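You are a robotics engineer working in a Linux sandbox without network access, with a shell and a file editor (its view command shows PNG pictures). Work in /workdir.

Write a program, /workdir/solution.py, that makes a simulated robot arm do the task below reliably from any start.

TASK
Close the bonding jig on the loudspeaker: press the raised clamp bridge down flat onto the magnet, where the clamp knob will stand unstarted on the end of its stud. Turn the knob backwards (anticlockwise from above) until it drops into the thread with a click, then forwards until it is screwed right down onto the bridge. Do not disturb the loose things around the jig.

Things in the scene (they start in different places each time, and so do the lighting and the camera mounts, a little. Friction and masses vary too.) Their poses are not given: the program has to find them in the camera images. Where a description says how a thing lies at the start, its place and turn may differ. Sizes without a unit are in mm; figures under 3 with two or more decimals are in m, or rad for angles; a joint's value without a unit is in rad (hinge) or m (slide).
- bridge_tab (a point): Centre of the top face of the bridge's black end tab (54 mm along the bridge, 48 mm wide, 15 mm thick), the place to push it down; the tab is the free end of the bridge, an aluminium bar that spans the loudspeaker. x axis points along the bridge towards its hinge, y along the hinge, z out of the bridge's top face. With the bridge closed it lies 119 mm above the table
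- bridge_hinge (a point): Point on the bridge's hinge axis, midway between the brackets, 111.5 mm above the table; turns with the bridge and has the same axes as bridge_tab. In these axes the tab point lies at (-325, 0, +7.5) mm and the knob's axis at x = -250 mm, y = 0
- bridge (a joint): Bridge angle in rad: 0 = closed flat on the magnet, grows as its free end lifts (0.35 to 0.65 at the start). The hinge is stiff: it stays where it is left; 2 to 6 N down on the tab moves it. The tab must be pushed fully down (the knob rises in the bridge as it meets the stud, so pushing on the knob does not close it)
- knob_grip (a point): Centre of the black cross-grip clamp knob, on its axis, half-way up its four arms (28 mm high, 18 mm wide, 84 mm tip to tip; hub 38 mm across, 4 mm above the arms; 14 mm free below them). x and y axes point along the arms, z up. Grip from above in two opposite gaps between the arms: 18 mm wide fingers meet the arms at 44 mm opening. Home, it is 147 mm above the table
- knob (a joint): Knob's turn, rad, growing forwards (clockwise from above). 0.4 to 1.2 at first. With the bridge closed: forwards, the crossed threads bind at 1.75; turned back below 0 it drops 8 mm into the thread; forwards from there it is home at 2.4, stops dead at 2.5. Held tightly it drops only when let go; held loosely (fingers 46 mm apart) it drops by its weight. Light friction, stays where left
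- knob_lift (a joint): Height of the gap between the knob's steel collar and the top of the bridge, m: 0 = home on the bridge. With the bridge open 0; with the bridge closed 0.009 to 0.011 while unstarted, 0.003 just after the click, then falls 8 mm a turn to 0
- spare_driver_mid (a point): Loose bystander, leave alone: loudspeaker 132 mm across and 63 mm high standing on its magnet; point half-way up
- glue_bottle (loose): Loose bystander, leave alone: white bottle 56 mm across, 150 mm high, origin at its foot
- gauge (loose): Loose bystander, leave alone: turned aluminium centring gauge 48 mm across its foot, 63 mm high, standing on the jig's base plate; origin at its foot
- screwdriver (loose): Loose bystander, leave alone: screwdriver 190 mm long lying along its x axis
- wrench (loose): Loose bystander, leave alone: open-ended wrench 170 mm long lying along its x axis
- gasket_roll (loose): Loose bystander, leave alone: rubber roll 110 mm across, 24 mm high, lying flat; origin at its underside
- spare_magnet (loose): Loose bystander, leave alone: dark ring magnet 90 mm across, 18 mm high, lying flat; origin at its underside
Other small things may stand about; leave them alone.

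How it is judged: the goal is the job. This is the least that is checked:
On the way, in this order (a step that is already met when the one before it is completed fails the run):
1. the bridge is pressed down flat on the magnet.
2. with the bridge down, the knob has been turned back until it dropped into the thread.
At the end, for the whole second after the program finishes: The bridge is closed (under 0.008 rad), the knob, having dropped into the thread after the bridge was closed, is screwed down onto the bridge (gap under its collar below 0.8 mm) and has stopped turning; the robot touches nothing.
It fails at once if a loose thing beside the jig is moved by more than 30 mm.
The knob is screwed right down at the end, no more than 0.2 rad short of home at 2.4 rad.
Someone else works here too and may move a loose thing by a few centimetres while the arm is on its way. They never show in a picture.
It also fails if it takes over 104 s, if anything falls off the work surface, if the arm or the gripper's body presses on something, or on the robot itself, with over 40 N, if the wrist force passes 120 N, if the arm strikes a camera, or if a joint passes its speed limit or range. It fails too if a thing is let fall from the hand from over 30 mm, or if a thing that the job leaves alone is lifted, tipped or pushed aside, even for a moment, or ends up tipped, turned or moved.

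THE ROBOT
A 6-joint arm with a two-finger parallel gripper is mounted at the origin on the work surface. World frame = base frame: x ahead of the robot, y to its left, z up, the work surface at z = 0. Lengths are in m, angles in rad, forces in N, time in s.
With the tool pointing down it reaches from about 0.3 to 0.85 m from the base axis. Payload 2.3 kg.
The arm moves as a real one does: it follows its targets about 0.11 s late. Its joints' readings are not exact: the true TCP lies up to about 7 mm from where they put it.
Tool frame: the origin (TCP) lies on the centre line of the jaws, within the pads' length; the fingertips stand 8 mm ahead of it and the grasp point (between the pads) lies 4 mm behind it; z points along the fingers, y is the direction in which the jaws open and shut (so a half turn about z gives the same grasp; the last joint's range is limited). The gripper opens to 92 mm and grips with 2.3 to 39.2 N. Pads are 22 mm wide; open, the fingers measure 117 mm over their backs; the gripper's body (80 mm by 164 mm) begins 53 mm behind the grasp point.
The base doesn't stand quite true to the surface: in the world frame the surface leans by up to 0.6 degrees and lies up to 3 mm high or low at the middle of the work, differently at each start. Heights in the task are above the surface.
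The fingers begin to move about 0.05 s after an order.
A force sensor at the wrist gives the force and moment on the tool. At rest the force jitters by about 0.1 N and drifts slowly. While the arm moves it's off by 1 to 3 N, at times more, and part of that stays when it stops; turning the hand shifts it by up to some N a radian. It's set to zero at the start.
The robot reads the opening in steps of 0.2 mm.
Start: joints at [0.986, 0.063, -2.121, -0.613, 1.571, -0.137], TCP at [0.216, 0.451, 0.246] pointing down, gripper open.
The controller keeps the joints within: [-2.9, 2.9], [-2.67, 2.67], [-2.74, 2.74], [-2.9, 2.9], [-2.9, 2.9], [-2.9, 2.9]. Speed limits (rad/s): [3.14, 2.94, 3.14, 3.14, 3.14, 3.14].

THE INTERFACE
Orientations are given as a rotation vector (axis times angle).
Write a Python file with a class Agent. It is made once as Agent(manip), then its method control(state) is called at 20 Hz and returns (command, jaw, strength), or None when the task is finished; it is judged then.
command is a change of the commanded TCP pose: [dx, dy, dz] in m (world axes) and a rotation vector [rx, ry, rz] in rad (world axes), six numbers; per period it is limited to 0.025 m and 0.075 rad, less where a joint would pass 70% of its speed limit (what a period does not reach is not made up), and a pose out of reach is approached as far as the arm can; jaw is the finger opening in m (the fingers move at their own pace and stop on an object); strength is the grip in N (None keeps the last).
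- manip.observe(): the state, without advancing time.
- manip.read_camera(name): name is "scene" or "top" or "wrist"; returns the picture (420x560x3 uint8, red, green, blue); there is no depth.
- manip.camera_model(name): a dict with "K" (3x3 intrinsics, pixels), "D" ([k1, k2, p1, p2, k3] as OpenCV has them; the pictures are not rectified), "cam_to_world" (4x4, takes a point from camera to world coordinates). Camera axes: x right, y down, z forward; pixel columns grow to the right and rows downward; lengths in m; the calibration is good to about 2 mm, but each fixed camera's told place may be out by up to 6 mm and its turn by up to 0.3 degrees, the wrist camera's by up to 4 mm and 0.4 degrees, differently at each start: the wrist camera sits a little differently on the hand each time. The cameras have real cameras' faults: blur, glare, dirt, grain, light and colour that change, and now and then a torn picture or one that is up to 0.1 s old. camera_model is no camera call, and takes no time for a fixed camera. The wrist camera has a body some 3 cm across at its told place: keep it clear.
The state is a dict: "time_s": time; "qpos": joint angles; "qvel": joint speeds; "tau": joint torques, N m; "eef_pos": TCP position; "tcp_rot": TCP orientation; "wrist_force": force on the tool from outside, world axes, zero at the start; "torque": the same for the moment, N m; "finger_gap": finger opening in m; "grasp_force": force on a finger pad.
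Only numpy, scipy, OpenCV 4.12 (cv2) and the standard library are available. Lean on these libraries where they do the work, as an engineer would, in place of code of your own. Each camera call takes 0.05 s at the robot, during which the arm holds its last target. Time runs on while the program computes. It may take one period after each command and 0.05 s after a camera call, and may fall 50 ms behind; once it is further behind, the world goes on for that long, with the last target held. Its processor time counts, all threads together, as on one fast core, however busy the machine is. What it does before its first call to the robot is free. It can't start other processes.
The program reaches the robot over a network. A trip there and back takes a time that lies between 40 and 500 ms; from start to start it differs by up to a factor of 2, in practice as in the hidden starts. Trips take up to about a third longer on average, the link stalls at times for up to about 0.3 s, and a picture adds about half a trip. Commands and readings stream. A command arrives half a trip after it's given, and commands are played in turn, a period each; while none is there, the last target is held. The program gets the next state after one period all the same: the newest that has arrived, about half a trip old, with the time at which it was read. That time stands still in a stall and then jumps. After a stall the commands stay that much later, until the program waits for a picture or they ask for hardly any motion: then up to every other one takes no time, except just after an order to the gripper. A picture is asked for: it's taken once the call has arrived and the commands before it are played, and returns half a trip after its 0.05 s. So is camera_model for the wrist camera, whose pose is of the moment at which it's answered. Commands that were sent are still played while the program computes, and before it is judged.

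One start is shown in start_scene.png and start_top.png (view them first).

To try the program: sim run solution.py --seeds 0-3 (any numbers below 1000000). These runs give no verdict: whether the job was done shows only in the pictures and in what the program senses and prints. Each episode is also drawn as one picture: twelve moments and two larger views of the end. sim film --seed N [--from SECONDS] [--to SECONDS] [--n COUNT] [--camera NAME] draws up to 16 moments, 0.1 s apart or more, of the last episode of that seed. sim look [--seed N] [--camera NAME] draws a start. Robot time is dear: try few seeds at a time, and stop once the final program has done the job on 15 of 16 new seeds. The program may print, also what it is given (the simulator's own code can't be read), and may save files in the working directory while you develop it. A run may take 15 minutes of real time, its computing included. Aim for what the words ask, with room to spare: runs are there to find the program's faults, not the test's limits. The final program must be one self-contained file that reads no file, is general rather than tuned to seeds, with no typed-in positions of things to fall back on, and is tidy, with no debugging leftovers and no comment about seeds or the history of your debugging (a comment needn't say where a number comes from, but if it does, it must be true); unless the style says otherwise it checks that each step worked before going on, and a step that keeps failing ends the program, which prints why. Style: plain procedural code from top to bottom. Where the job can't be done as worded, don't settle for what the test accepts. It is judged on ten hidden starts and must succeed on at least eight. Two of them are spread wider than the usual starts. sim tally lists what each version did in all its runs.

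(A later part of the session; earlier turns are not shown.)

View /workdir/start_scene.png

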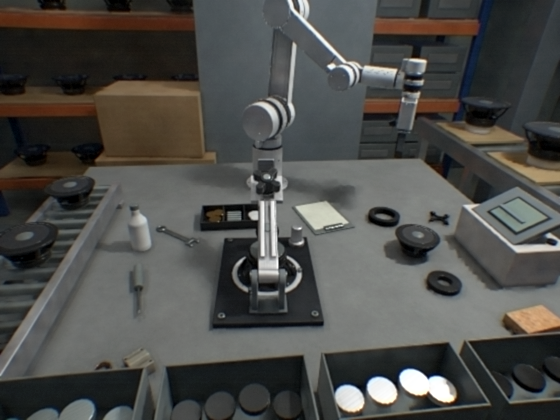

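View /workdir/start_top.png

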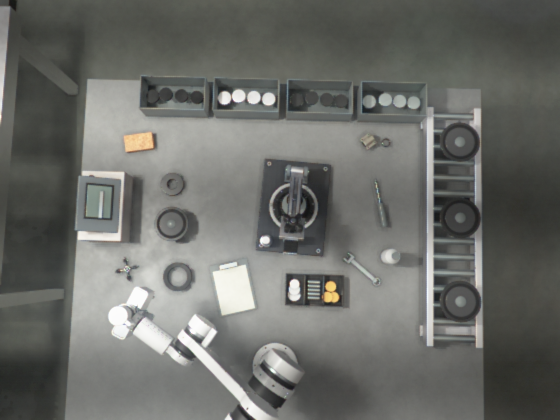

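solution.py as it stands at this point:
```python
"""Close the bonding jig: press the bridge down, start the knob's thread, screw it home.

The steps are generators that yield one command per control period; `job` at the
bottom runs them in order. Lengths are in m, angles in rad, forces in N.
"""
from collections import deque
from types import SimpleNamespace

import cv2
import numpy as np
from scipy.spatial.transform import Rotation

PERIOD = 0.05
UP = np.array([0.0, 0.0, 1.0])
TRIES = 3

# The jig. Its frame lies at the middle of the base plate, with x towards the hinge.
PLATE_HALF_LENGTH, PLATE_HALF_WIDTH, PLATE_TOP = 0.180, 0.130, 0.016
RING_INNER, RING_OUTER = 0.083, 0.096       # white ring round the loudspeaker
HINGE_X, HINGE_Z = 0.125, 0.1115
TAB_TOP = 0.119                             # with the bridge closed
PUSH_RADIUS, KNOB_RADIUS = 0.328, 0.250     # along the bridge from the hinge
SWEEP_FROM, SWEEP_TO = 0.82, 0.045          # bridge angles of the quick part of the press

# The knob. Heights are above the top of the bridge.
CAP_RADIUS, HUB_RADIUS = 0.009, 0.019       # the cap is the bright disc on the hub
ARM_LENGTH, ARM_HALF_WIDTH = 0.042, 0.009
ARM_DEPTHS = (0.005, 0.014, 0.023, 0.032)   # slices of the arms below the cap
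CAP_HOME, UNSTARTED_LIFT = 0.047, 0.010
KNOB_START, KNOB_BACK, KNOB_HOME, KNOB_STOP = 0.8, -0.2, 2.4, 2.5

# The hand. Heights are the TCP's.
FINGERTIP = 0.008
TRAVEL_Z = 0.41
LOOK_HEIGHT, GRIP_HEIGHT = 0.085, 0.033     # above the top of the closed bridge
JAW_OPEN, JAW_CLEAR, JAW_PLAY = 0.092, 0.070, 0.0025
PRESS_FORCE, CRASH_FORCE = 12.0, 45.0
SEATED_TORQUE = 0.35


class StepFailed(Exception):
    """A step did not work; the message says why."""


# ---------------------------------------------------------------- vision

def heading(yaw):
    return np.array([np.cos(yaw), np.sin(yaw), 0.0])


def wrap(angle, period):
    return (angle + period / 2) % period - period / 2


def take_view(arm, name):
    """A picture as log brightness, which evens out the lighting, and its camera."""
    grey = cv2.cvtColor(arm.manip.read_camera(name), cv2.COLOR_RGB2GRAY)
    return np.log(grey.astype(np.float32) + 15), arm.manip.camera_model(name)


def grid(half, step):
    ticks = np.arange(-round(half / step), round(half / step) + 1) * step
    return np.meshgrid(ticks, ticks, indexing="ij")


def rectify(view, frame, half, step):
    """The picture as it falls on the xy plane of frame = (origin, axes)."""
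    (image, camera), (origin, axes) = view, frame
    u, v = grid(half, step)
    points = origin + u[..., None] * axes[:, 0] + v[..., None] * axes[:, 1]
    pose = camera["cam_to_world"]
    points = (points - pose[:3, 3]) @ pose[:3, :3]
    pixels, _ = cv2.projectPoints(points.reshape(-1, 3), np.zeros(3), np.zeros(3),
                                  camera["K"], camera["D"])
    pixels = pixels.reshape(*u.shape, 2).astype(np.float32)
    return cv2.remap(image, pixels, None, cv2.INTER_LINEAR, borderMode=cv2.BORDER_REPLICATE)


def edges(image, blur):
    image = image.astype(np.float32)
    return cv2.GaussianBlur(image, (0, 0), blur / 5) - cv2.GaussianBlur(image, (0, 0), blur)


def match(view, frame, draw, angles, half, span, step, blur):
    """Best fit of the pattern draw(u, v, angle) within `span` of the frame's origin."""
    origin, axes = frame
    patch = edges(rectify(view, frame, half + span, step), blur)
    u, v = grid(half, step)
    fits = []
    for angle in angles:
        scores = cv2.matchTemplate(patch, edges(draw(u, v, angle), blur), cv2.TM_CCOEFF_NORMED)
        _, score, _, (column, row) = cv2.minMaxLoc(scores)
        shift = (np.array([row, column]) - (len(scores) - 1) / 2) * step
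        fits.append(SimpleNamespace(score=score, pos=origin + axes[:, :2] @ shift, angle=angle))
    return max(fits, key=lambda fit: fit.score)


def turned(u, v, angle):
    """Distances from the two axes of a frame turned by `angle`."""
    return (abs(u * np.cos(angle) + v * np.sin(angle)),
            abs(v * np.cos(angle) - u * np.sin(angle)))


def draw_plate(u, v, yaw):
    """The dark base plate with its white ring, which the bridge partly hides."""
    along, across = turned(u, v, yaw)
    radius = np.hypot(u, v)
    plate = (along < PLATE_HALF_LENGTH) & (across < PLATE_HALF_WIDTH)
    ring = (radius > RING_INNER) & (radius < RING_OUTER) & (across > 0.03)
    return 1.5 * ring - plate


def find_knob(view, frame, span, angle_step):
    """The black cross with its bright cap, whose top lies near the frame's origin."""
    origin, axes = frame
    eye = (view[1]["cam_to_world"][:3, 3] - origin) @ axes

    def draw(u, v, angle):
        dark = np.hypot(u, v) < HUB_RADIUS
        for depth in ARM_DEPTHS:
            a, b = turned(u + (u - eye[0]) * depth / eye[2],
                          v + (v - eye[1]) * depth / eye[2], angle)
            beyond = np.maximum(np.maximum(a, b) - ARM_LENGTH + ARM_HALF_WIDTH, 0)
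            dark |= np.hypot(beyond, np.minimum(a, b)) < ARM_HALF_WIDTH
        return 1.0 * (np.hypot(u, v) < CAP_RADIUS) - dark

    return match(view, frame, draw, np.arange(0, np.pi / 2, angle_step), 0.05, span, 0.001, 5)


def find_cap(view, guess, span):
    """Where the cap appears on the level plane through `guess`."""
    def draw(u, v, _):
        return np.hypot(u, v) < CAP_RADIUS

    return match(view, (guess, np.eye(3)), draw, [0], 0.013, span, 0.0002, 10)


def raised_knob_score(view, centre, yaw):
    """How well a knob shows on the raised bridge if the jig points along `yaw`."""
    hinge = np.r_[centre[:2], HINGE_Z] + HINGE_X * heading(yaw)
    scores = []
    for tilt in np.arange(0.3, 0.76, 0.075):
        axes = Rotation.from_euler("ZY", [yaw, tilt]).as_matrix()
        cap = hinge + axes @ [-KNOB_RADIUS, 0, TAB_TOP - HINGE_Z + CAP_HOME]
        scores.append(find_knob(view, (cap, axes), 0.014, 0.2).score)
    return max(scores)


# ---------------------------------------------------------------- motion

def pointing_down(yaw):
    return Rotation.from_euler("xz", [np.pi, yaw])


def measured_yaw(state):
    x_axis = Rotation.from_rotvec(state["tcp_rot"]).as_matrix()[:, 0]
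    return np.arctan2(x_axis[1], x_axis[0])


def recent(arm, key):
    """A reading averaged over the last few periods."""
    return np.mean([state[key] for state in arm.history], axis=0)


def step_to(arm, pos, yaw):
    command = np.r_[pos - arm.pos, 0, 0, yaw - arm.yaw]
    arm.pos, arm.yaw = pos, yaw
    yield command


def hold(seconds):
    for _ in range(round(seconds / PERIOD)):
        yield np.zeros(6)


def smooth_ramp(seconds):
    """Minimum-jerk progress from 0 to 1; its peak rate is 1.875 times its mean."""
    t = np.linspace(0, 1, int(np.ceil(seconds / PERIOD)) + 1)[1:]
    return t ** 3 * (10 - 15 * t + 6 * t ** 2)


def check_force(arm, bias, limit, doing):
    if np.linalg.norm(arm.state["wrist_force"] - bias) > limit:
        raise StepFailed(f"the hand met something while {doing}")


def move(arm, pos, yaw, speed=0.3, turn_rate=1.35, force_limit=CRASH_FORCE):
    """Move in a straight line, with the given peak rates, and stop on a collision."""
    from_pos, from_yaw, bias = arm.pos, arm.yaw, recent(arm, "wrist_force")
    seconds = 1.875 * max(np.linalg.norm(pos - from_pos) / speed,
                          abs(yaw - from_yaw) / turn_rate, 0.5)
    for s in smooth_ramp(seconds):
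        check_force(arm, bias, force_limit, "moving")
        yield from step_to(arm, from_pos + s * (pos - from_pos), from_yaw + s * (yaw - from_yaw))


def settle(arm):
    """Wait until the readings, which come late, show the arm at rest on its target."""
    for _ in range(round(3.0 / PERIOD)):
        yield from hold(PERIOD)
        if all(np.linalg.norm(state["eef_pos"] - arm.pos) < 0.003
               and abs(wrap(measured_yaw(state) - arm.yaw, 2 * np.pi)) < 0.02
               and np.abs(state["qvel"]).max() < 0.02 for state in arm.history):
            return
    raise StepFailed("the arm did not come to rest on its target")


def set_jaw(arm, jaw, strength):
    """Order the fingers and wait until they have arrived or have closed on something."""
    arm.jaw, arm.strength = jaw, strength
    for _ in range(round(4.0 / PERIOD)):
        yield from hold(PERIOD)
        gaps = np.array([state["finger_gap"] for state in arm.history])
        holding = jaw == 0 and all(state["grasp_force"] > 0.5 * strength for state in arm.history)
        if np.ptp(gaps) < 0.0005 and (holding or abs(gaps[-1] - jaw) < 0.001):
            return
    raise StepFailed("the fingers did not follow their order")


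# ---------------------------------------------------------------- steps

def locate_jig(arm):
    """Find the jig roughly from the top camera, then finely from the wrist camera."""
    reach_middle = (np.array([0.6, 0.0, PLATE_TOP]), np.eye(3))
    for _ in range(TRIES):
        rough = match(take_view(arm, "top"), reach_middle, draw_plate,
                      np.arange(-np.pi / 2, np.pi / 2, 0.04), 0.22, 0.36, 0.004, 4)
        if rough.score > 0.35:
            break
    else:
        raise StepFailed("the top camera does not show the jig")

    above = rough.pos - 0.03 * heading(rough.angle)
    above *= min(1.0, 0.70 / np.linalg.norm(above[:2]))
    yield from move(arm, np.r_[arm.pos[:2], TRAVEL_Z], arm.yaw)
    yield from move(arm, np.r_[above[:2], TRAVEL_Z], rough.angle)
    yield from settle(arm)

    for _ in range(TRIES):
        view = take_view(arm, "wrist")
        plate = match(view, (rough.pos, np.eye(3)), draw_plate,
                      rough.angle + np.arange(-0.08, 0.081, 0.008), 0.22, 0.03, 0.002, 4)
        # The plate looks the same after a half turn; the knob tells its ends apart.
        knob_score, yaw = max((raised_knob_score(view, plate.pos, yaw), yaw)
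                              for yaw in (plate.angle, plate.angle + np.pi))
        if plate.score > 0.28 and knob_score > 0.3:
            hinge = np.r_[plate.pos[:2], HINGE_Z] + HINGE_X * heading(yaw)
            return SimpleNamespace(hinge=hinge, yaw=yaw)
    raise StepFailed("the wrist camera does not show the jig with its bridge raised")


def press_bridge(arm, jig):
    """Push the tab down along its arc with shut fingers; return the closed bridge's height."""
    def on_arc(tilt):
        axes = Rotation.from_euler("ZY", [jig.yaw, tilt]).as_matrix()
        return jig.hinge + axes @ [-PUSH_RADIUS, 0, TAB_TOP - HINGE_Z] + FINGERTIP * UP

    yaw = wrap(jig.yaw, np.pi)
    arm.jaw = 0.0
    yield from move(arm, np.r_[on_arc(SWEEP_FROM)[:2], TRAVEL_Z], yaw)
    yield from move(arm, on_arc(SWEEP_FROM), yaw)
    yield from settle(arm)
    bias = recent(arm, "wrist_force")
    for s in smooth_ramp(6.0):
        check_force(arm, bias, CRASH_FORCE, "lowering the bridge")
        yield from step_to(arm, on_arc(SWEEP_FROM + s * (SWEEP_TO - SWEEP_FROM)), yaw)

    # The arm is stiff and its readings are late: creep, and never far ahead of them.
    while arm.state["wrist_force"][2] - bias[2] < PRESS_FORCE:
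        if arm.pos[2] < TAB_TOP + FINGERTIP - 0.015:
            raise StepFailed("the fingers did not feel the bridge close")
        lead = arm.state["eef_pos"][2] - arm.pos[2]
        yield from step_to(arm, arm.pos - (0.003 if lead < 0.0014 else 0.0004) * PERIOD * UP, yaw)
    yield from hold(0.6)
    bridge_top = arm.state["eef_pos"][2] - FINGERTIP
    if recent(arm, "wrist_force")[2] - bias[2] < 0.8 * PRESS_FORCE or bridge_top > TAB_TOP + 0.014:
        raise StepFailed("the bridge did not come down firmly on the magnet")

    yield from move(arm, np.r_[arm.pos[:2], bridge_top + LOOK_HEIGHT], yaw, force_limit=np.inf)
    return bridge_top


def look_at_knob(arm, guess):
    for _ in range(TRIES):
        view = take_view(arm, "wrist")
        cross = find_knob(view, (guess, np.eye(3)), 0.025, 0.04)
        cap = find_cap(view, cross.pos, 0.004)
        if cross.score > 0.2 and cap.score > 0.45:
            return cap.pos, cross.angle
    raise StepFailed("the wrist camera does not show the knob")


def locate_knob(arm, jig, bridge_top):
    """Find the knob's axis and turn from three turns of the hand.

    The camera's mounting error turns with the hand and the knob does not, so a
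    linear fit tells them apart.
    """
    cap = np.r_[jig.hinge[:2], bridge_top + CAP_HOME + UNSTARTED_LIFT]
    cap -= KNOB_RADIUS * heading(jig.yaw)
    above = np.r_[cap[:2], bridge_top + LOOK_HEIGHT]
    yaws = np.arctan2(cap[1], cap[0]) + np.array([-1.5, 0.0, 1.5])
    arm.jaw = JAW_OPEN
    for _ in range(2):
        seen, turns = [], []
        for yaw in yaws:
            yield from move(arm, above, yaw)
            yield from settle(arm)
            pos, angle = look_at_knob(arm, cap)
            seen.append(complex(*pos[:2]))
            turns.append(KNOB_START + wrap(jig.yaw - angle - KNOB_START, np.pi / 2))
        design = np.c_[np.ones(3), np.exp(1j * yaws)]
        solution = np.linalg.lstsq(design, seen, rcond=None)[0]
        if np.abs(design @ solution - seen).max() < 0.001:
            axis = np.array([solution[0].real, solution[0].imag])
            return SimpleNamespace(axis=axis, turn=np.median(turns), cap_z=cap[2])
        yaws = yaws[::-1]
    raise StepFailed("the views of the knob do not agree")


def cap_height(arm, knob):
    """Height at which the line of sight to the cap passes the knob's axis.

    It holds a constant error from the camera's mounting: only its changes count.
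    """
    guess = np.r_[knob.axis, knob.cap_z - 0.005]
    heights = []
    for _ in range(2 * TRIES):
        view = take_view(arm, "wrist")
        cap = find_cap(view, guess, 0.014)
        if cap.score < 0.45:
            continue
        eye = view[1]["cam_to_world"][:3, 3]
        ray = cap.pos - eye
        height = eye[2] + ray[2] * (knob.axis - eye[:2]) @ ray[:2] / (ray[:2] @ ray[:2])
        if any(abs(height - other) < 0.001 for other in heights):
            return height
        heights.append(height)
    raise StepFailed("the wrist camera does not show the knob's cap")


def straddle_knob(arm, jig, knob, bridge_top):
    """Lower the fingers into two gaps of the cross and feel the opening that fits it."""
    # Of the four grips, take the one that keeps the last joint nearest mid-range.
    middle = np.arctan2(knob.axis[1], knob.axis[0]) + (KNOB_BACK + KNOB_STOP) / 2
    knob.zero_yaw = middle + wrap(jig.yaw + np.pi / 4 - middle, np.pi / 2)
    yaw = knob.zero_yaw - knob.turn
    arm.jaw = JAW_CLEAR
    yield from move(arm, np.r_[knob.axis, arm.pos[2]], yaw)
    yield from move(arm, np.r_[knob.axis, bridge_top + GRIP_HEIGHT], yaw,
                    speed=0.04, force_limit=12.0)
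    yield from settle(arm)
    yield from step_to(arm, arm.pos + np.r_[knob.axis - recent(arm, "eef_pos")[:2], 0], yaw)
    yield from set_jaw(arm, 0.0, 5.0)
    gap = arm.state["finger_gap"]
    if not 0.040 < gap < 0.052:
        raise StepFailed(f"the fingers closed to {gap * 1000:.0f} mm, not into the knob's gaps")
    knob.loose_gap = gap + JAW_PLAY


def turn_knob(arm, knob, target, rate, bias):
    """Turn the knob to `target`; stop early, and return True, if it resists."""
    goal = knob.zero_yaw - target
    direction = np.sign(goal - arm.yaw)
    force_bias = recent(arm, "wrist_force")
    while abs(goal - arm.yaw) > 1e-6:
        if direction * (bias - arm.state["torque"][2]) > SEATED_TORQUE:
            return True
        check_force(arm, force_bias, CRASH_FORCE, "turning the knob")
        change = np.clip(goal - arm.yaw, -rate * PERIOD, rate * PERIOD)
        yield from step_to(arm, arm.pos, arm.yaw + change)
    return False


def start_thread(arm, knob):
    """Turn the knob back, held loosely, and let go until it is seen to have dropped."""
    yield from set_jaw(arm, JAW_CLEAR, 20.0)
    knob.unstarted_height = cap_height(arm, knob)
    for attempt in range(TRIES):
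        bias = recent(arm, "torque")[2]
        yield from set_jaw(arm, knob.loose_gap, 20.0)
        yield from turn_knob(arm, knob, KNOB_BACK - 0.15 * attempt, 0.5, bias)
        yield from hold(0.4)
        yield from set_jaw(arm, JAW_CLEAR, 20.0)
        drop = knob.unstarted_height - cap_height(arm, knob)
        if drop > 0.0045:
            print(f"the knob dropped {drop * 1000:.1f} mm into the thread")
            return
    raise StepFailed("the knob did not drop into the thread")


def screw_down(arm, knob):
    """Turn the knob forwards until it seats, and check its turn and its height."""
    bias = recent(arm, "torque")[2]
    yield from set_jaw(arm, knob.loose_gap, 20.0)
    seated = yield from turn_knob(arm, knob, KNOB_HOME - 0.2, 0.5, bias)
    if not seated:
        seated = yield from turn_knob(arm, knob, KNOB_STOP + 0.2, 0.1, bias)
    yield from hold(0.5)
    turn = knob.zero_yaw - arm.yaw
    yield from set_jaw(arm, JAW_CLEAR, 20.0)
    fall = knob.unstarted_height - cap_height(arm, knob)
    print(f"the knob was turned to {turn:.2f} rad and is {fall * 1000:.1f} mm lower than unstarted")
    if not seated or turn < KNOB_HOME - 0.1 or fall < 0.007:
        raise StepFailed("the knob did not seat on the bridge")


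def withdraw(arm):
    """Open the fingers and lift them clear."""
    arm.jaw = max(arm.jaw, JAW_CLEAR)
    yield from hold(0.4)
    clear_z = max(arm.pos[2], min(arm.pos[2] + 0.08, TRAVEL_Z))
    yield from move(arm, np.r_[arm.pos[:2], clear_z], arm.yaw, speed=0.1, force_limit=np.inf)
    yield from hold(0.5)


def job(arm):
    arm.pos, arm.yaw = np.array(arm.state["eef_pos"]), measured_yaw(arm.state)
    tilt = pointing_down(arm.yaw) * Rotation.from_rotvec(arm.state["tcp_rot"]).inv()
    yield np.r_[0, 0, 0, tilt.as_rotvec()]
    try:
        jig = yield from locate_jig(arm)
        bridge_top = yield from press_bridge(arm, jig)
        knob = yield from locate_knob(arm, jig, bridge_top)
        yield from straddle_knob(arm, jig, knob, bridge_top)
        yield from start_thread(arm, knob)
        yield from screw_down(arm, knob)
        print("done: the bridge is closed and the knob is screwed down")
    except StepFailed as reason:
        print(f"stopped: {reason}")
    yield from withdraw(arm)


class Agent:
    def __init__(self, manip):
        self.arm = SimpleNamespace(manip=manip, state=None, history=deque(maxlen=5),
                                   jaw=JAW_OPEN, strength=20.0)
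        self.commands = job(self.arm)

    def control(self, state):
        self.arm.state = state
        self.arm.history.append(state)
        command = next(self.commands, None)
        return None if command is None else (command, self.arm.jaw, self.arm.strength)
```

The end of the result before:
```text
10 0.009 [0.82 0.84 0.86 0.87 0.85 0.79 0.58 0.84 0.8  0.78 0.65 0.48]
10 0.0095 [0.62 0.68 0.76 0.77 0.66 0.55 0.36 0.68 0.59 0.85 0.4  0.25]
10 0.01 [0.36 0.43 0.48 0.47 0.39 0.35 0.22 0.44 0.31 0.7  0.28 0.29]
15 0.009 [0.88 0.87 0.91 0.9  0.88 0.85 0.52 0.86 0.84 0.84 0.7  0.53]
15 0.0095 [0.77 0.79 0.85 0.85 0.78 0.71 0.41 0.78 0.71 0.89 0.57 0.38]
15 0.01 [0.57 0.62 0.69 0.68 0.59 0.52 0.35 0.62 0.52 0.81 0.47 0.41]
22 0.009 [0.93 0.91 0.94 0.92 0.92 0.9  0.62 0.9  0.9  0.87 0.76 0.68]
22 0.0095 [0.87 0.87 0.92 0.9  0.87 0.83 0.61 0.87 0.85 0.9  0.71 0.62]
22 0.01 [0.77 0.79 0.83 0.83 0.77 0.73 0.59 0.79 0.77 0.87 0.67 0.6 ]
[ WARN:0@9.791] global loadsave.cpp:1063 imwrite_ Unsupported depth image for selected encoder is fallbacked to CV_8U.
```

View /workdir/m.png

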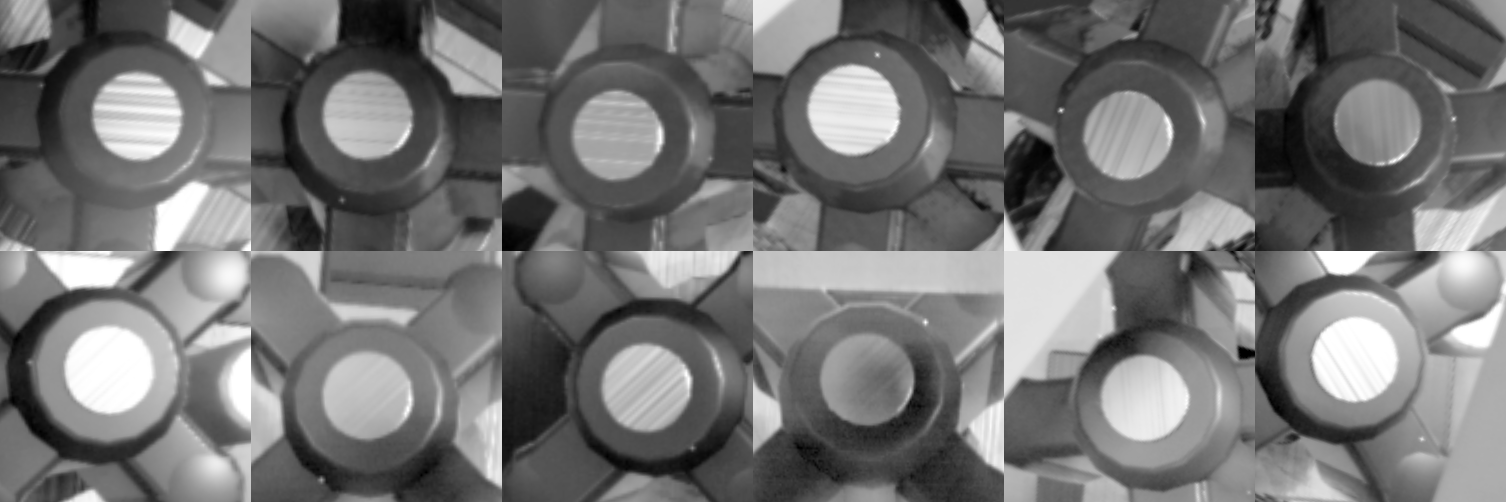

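```bash
cd /workdir; python3 - <<'E'
s=open('solution.py').read()
def rep(a,b):
    global s
    assert s.count(a)==1,a
    s=s.replace(a,b)
rep("[0], 0.013, span, 0.0002, 10)","[0], 0.0116, span, 0.0002, 15)")
rep("0.82, 0.045 ","0.82, 0.055 ")
rep("TAB_TOP + 0.014:","TAB_TOP + 0.017:")
rep("SEATED_TORQUE = 0.35\n","RESIST_TORQUE, RESIST_PAD_FORCE = 0.3, 3.0  # torque in N m\n")
a=s.index("def look_at_knob");b=s.index("def straddle_knob")
s=s[:a]+'''def look_at_knob(arm, guess):
    """Where the cap appears and how the cross lies, or None if the pictures do not tell."""
    for _ in range(2):
        view = take_view(arm, "wrist")
        cross = find_knob(view, (guess, np.eye(3)), 0.025, 0.04)
        cap = find_cap(view, cross.pos, 0.004)
        if cross.score > 0.18 and cap.score > 0.5:
            return SimpleNamespace(yaw=arm.yaw, cap=complex(*cap.pos[:2]), angle=cross.angle)
    return None


def locate_knob(arm, jig, bridge_top):
    """Find the knob's axis and turn from three views with the hand turned differently.

    The camera's mounting error turns with the hand and the knob does not, so a
    linear fit tells them apart. More views are taken until three of them agree.
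    """
    cap = np.r_[jig.hinge[:2], bridge_top + CAP_HOME + UNSTARTED_LIFT]
    cap -= KNOB_RADIUS * heading(jig.yaw)
    arm.jaw = JAW_OPEN
    looks = []
    for yaw in np.arctan2(cap[1], cap[0]) + np.array([-1.5, 0.0, 1.5, 2.2, 0.75, -0.75]):
        yield from move(arm, np.r_[cap[:2], bridge_top + LOOK_HEIGHT], yaw)
        yield from settle(arm)
        look = look_at_knob(arm, cap)
        if look is not None:
            looks.append(look)
        for three in combinations(looks, 3):
            design = np.array([[1, np.exp(1j * look.yaw)] for look in three])
            seen = np.array([look.cap for look in three])
            fit = np.linalg.lstsq(design, seen, rcond=None)[0]
            if np.abs(design @ fit - seen).max() < 0.0007:
                turn = KNOB_START + np.median(
                    [wrap(jig.yaw - look.angle - KNOB_START, np.pi / 2) for look in three])
                return SimpleNamespace(axis=np.array([fit[0].real, fit[0].imag]),
                                       turn=turn, cap_z=cap[2])
    raise StepFailed("the wrist camera gives no three views of the knob that agree")


def cap_height(arm, knob):
    """Height at which the line of sight to the cap passes the knob's axis; nan if unseen.

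    It holds a constant error from the camera's mounting: only its changes count.
    """
    guess = np.r_[knob.axis, knob.cap_z - 0.004]
    heights = []
    for _ in range(4):
        view = take_view(arm, "wrist")
        cap = find_cap(view, guess, 0.014)
        if cap.score < 0.55:
            continue
        eye = view[1]["cam_to_world"][:3, 3]
        ray = cap.pos - eye
        height = eye[2] + ray[2] * (knob.axis - eye[:2]) @ ray[:2] / (ray[:2] @ ray[:2])
        if any(abs(height - other) < 0.001 for other in heights):
            return height
        heights.append(height)
    return np.nan


'''+s[b:]
rep("from collections import deque\n","from collections import deque\nfrom itertools import combinations\n")
rep("    knob.loose_gap = gap + JAW_PLAY\n","    knob.loose_gap = gap + JAW_PLAY\n    yield from set_jaw(arm, JAW_CLEAR, GRIP_FORCE)\n")
rep("PRESS_FORCE, CRASH_FORCE = 12.0, 45.0","GRIP_FORCE, PRESS_FORCE, CRASH_FORCE = 20.0, 12.0, 45.0")
rep("strength=20.0","strength=GRIP_FORCE")
a=s.index("def turn_knob");b=s.index("def withdraw")
s=s[:a]+'''def turn_knob(arm, knob, target, rate):
    """Turn the knob to `target`; stop early, and return True, if it resists."""
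    goal = knob.zero_yaw - target
    direction = np.sign(goal - arm.yaw)
    force_bias, torque_bias = recent(arm, "wrist_force"), recent(arm, "torque")[2]
    while abs(goal - arm.yaw) > 1e-6:
        # The torque reading drifts as the hand turns, so the pads must feel it too.
        torque = direction * (torque_bias - arm.state["torque"][2])
        if torque > RESIST_TORQUE and arm.state["grasp_force"] > RESIST_PAD_FORCE:
            return True
        check_force(arm, force_bias, CRASH_FORCE, "turning the knob")
        change = np.clip(goal - arm.yaw, -rate * PERIOD, rate * PERIOD)
        yield from step_to(arm, arm.pos, arm.yaw + change)
    return False


def turn_back(arm, knob, target):
    """Turn the knob backwards, held loosely, and let go so that nothing holds it up."""
    yield from set_jaw(arm, knob.loose_gap, GRIP_FORCE)
    yield from turn_knob(arm, knob, target, 0.5)
    yield from hold(0.4)
    yield from set_jaw(arm, JAW_CLEAR, GRIP_FORCE)


def turn_forwards(arm, knob):
    """Turn the knob forwards until it resists, let go, and return the turn reached."""
    yield from set_jaw(arm, knob.loose_gap, GRIP_FORCE)
    resisted = yield from turn_knob(arm, knob, KNOB_HOME - 0.1, 0.5)
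    if not resisted:
        resisted = yield from turn_knob(arm, knob, KNOB_STOP + 0.25, 0.08)
    yield from hold(0.4)
    yield from set_jaw(arm, JAW_CLEAR, GRIP_FORCE)
    if not resisted:
        raise StepFailed("the knob turned past home without coming tight")
    return knob.zero_yaw - arm.yaw


def start_and_tighten(arm, knob):
    """Start the thread and screw the knob home, backing off again if it has not started.

    If glare hides the cap, the heights are nan and the feel decides alone: an
    unstarted knob binds well short of home.
    """
    unstarted = cap_height(arm, knob)
    for attempt in range(TRIES):
        yield from turn_back(arm, knob, KNOB_BACK - 0.15 * attempt)
        drop = unstarted - cap_height(arm, knob)
        print(f"turned back: the knob is {drop * 1000:.1f} mm lower")
        if drop < 0.0035:
            continue
        turn = yield from turn_forwards(arm, knob)
        drop = unstarted - cap_height(arm, knob)
        print(f"turned forwards: tight at {turn:.2f} rad, {drop * 1000:.1f} mm lower")
        if turn < KNOB_HOME:
            continue
        if drop < 0.0065:
            raise StepFailed("the knob is tight but still stands above the bridge")
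        return
    raise StepFailed("the knob did not start in the thread and run home")


'''+s[b:]
rep("""        yield from start_thread(arm, knob)
        yield from screw_down(arm, knob)
""","        yield from start_and_tighten(arm, knob)\n")
open('solution.py','w').write(s)
E
cat solution.py dbg_tail.py > dbg.py; sim run dbg.py --seeds 10-15
```

```text
seed 10: ran (56.64 s, 1.18 s of it while the program computed)
  peaks (forces smoothed over 0.04 s; joint_speed as a share of its limit): {'wrist_N': 30.47, 'joint_speed': 0.42}
  printed:
    turned back: the knob is 7.1 mm lower
    turned forwards: tight at 2.59 rad, 9.6 mm lower
    done: the bridge is closed and the knob is screwed down
    d/r_1799224582912.pkl [0.63, 0.45, 0.17, 0.15, 0.34, 0.4, 0.38, 0.33, 0.16, 0.17, 0.15, 0.12, 0.11, 0.15, 0.18, 0.15, 0.33, 0.91, 0.36, 0.91, 0.41, 0.92, 0.84, 0.84, 0.9, 0.9, 0.88, 0.88]
seed 11: ran (58.43 s, 1.12 s of it while the program computed)
  peaks (forces smoothed over 0.04 s; joint_speed as a share of its limit): {'wrist_N': 23.84, 'joint_speed': 0.42}
  printed:
    turned back: the knob is 6.5 mm lower
    turned forwards: tight at 2.60 rad, 8.9 mm lower
    done: the bridge is closed and the knob is screwed down
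    d/r_1799224592472.pkl [0.65, 0.48, 0.47, 0.51, 0.44, 0.34, 0.22, 0.14, 0.13, 0.16, 0.17, 0.13, 0.13, 0.14, 0.15, 0.14, 0.39, 0.95, 0.57, 0.89, 0.34, 0.96, 0.6, 0.6, 0.95, 0.95, 0.88, 0.88]
seed 12: ran (55.78 s, 1.22 s of it while the program computed)
  peaks (forces smoothed over 0.04 s; joint_speed as a share of its limit): {'wrist_N': 29.28, 'joint_speed': 0.42}
  printed:
    turned back: the knob is 7.5 mm lower
    turned forwards: tight at 2.59 rad, 10.3 mm lower
    done: the bridge is closed and the knob is screwed down
    d/r_1799224581646.pkl [0.64, 0.46, 0.22, 0.29, 0.39, 0.46, 0.41, 0.22, 0.16, 0.2, 0.18, 0.13, 0.13, 0.14, 0.23, 0.17, 0.42, 0.94, 0.35, 0.92, 0.43, 0.93, 0.76, 0.76, 0.94, 0.94, 0.92, 0.92]
seed 13: ran (61.15 s, 1.48 s of it while the program computed)
  peaks (forces smoothed over 0.04 s; joint_speed as a share of its limit): {'wrist_N': 18.6, 'joint_speed': 0.44}
  printed:
    turned back: the knob is 7.2 mm lower
    turned forwards: tight at 2.59 rad, 9.5 mm lower
    done: the bridge is closed and the knob is screwed down
    d/r_1799224594040.pkl [0.56, 0.43, 0.17, 0.22, 0.31, 0.43, 0.49, 0.34, 0.14, 0.17, 0.17, 0.18, 0.15, 0.18, 0.18, 0.16, 0.39, 0.8, 0.51, 0.95, 0.44, 0.96, 0.91, 0.91, 0.95, 0.95, 0.87, 0.87]
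seed 14: ran (61.29 s, 1.33 s of it while the program computed)
  peaks (forces smoothed over 0.04 s; joint_speed as a share of its limit): {'wrist_N': 26.6, 'joint_speed': 0.45}
  printed:
    turned back: the knob is 6.7 mm lower
    turned forwards: tight at 2.58 rad, 9.4 mm lower
    done: the bridge is closed and the knob is screwed down
    d/r_1799224694825.pkl [0.63, 0.5, 0.16, 0.15, 0.21, 0.32, 0.33, 0.29, 0.12, 0.2, 0.18, 0.14, 0.13, 0.15, 0.22, 0.17, 0.31, 0.94, 0.36, 0.95, 0.52, 0.97, 0.83, 0.84, 0.97, 0.97, 0.9, 0.9]
seed 15: ran (55.49 s, 1.44 s of it while the program computed)
  peaks (forces smoothed over 0.04 s; joint_speed as a share of its limit): {'wrist_N': 32.46, 'joint_speed': 0.42}
  printed:
    turned back: the knob is 7.0 mm lower
    turned forwards: tight at 2.62 rad, 9.7 mm lower
    done: the bridge is closed and the knob is screwed down
    d/r_1799224684752.pkl [0.52, 0.44, 0.38, 0.45, 0.38, 0.25, 0.17, 0.12, 0.12, 0.22, 0.21, 0.15, 0.13, 0.14, 0.19, 0.18, 0.48, 0.91, 0.43, 0.92, 0.43, 0.92, 0.89, 0.89, 0.88, 0.88, 0.92, 0.92]
seed 10 drawn, picture: /workdir/pics/film_22_10.png
seed 11 drawn, picture: /workdir/pics/film_22_11.png
seed 12 drawn, picture: /workdir/pics/film_22_12.png
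seed 13 drawn, picture: /workdir/pics/film_22_13.png
seed 14 drawn, picture: /workdir/pics/film_22_14.png
seed 15 drawn, picture: /workdir/pics/film_22_15.png
6 run
```

```bash
cd /workdir; cat > t4.py <<'E'
import solution as S
from solution import *
import glob,pickle,time
np.set_printoptions(precision=2,suppress=True,linewidth=200)
def sc(view,centre,yaw):
    hinge = np.r_[centre[:2], HINGE_Z] + HINGE_X * heading(yaw);F=[]
    for tilt in np.arange(0.3, 0.76, 0.05):
        axes = Rotation.from_euler("ZY", [yaw, tilt]).as_matrix()
        cap = hinge + axes @ [-KNOB_RADIUS, 0, TAB_TOP - HINGE_Z + CAP_HOME]
        x=find_knob(view, (cap, axes), 0.014,.2)
        c=match(view,(x.pos,axes),lambda u,v,_:np.hypot(u,v)<CAP_RADIUS,[0],.0116,.004,.0002,15)
        F.append((x.score+c.score,x.score,c.score,tilt))
    return np.array(max(F))
ims=[]
for f in sorted(glob.glob('d/r_*.pkl')):
    log,pics=pickle.load(open(f,'rb'));V=[(np.log(q[2].astype('f4')+15),q[3]) for q in pics]
    r=match(V[0],(np.array([.6,0,.016]),np.eye(3)),draw_plate,np.arange(-np.pi/2,np.pi/2,.04),.22,.36,.004,4)
    p=match(V[1],(r.pos,np.eye(3)),draw_plate,r.angle+np.arange(-.08,.081,.008),.22,.03,.002,4)
    t=time.process_time()
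    bt=[l for l in log if l[4]=='start_and_tighten'][0][1]
    print(f[-8:],p.pos,round(p.angle,2),(p.pos-r.pos)*1000,round(p.angle-r.angle,3),sc(V[1],p.pos,p.angle),sc(V[1],p.pos,p.angle+np.pi),round(time.process_time()-t,1),(bt-p.pos+.125*heading(p.angle))[:2]*1000,bt[2]*1000-33)
    ims.append(np.hstack([pics[1][2],pics[5][2]]))
cv2.imwrite('m.png',np.vstack([np.hstack(ims[i:i+2]) for i in range(0,8,2)]))
E
python3 t4.py
```

View /workdir/m.png

View /workdir/pics/film_22_14.png

```text
Traceback (most recent call last):
  File "/workdir/t4.py", line 20, in <module>
    bt=[l for l in log if l[4]=='start_and_tighten'][0][1]
       ~~~~~~~~~~~~~~~~~~~~~~~~~~~~~~~~~~~~~~~~~~~~~^^^
IndexError: list index out of range
```

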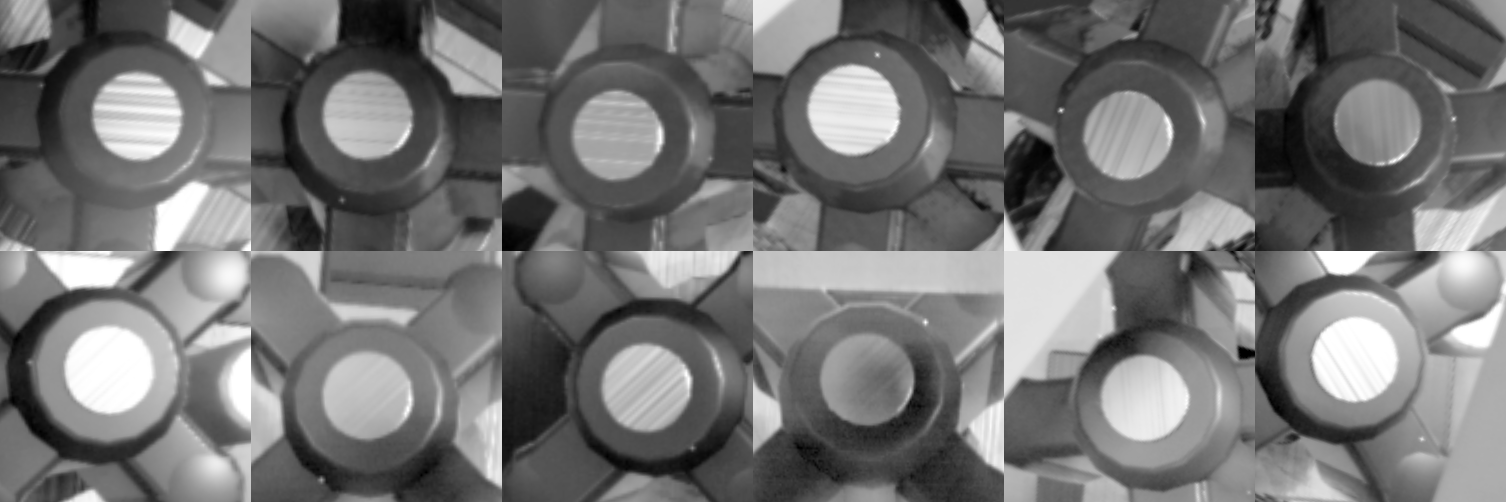

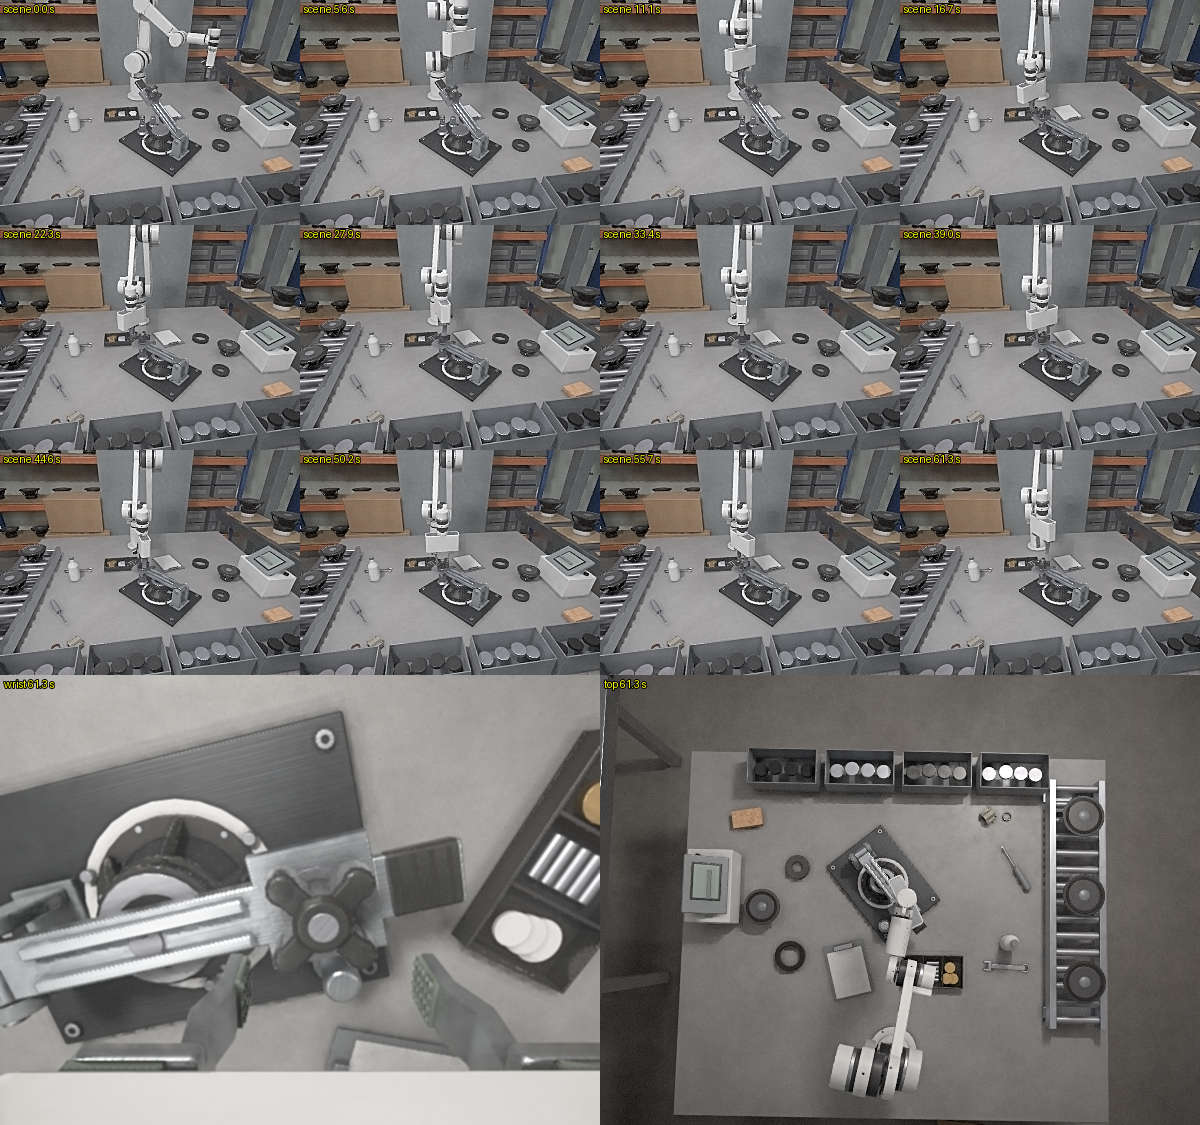

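```bash
cd /workdir; sed -i "s/l\[4\]=='start_and_tighten'/l[4].startswith('start')/" t4.py; python3 t4.py
```

View /workdir/m.png

```text
6635.pkl [0.66 0.   0.02] -0.55 [-10.  -4.   0.] 0.016 [1.35 0.44 0.91 0.55] [0.54 0.17 0.37 0.6 ] 2.0 [ 2.07 -0.06] 122.35526870211754
0438.pkl [0.63 0.01 0.02] -0.07 [ 8. -6.  0.] 0.016 [1.43 0.55 0.87 0.45] [0.59 0.13 0.46 0.3 ] 1.6 [-4.32  2.81] 121.13842823620018
1646.pkl [0.62 0.01 0.02] -0.28 [ 0. -6.  0.] 0.008 [1.32 0.41 0.92 0.6 ] [0.57 0.2  0.37 0.3 ] 1.7 [-2.92  0.24] 121.87002579159241
2912.pkl [ 0.69 -0.07  0.02] -0.39 [2. 2. 0.] 0.024 [1.27 0.38 0.89 0.6 ] [0.56 0.17 0.39 0.3 ] 1.8 [ 0.03 -4.58] 124.14272718896893
2472.pkl [ 0.61 -0.12  0.02] -1.03 [8. 0. 0.] -0.024 [1.42 0.51 0.91 0.35] [0.51 0.16 0.35 0.65] 1.6 [ 1.2  -0.79] 119.31045594527527
4040.pkl [0.66 0.04 0.02] 0.92 [ 0. -6.  0.] 0.008 [1.44 0.49 0.95 0.6 ] [0.56 0.18 0.39 0.35] 1.8 [-3.75  2.39] 122.61666172279888
4752.pkl [0.65 0.12 0.02] -0.19 [ 6. -2.  0.] 0.024 [1.39 0.45 0.95 0.35] [0.56 0.18 0.38 0.75] 1.7 [ 0.23 -3.5 ] 120.6340664023557
4825.pkl [0.61 0.05 0.02] 0.68 [ 6. -6.  0.] 0.008 [1.21 0.31 0.91 0.65] [0.61 0.2  0.41 0.3 ] 1.9 [-1.1   2.29] 121.75439880726123
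```

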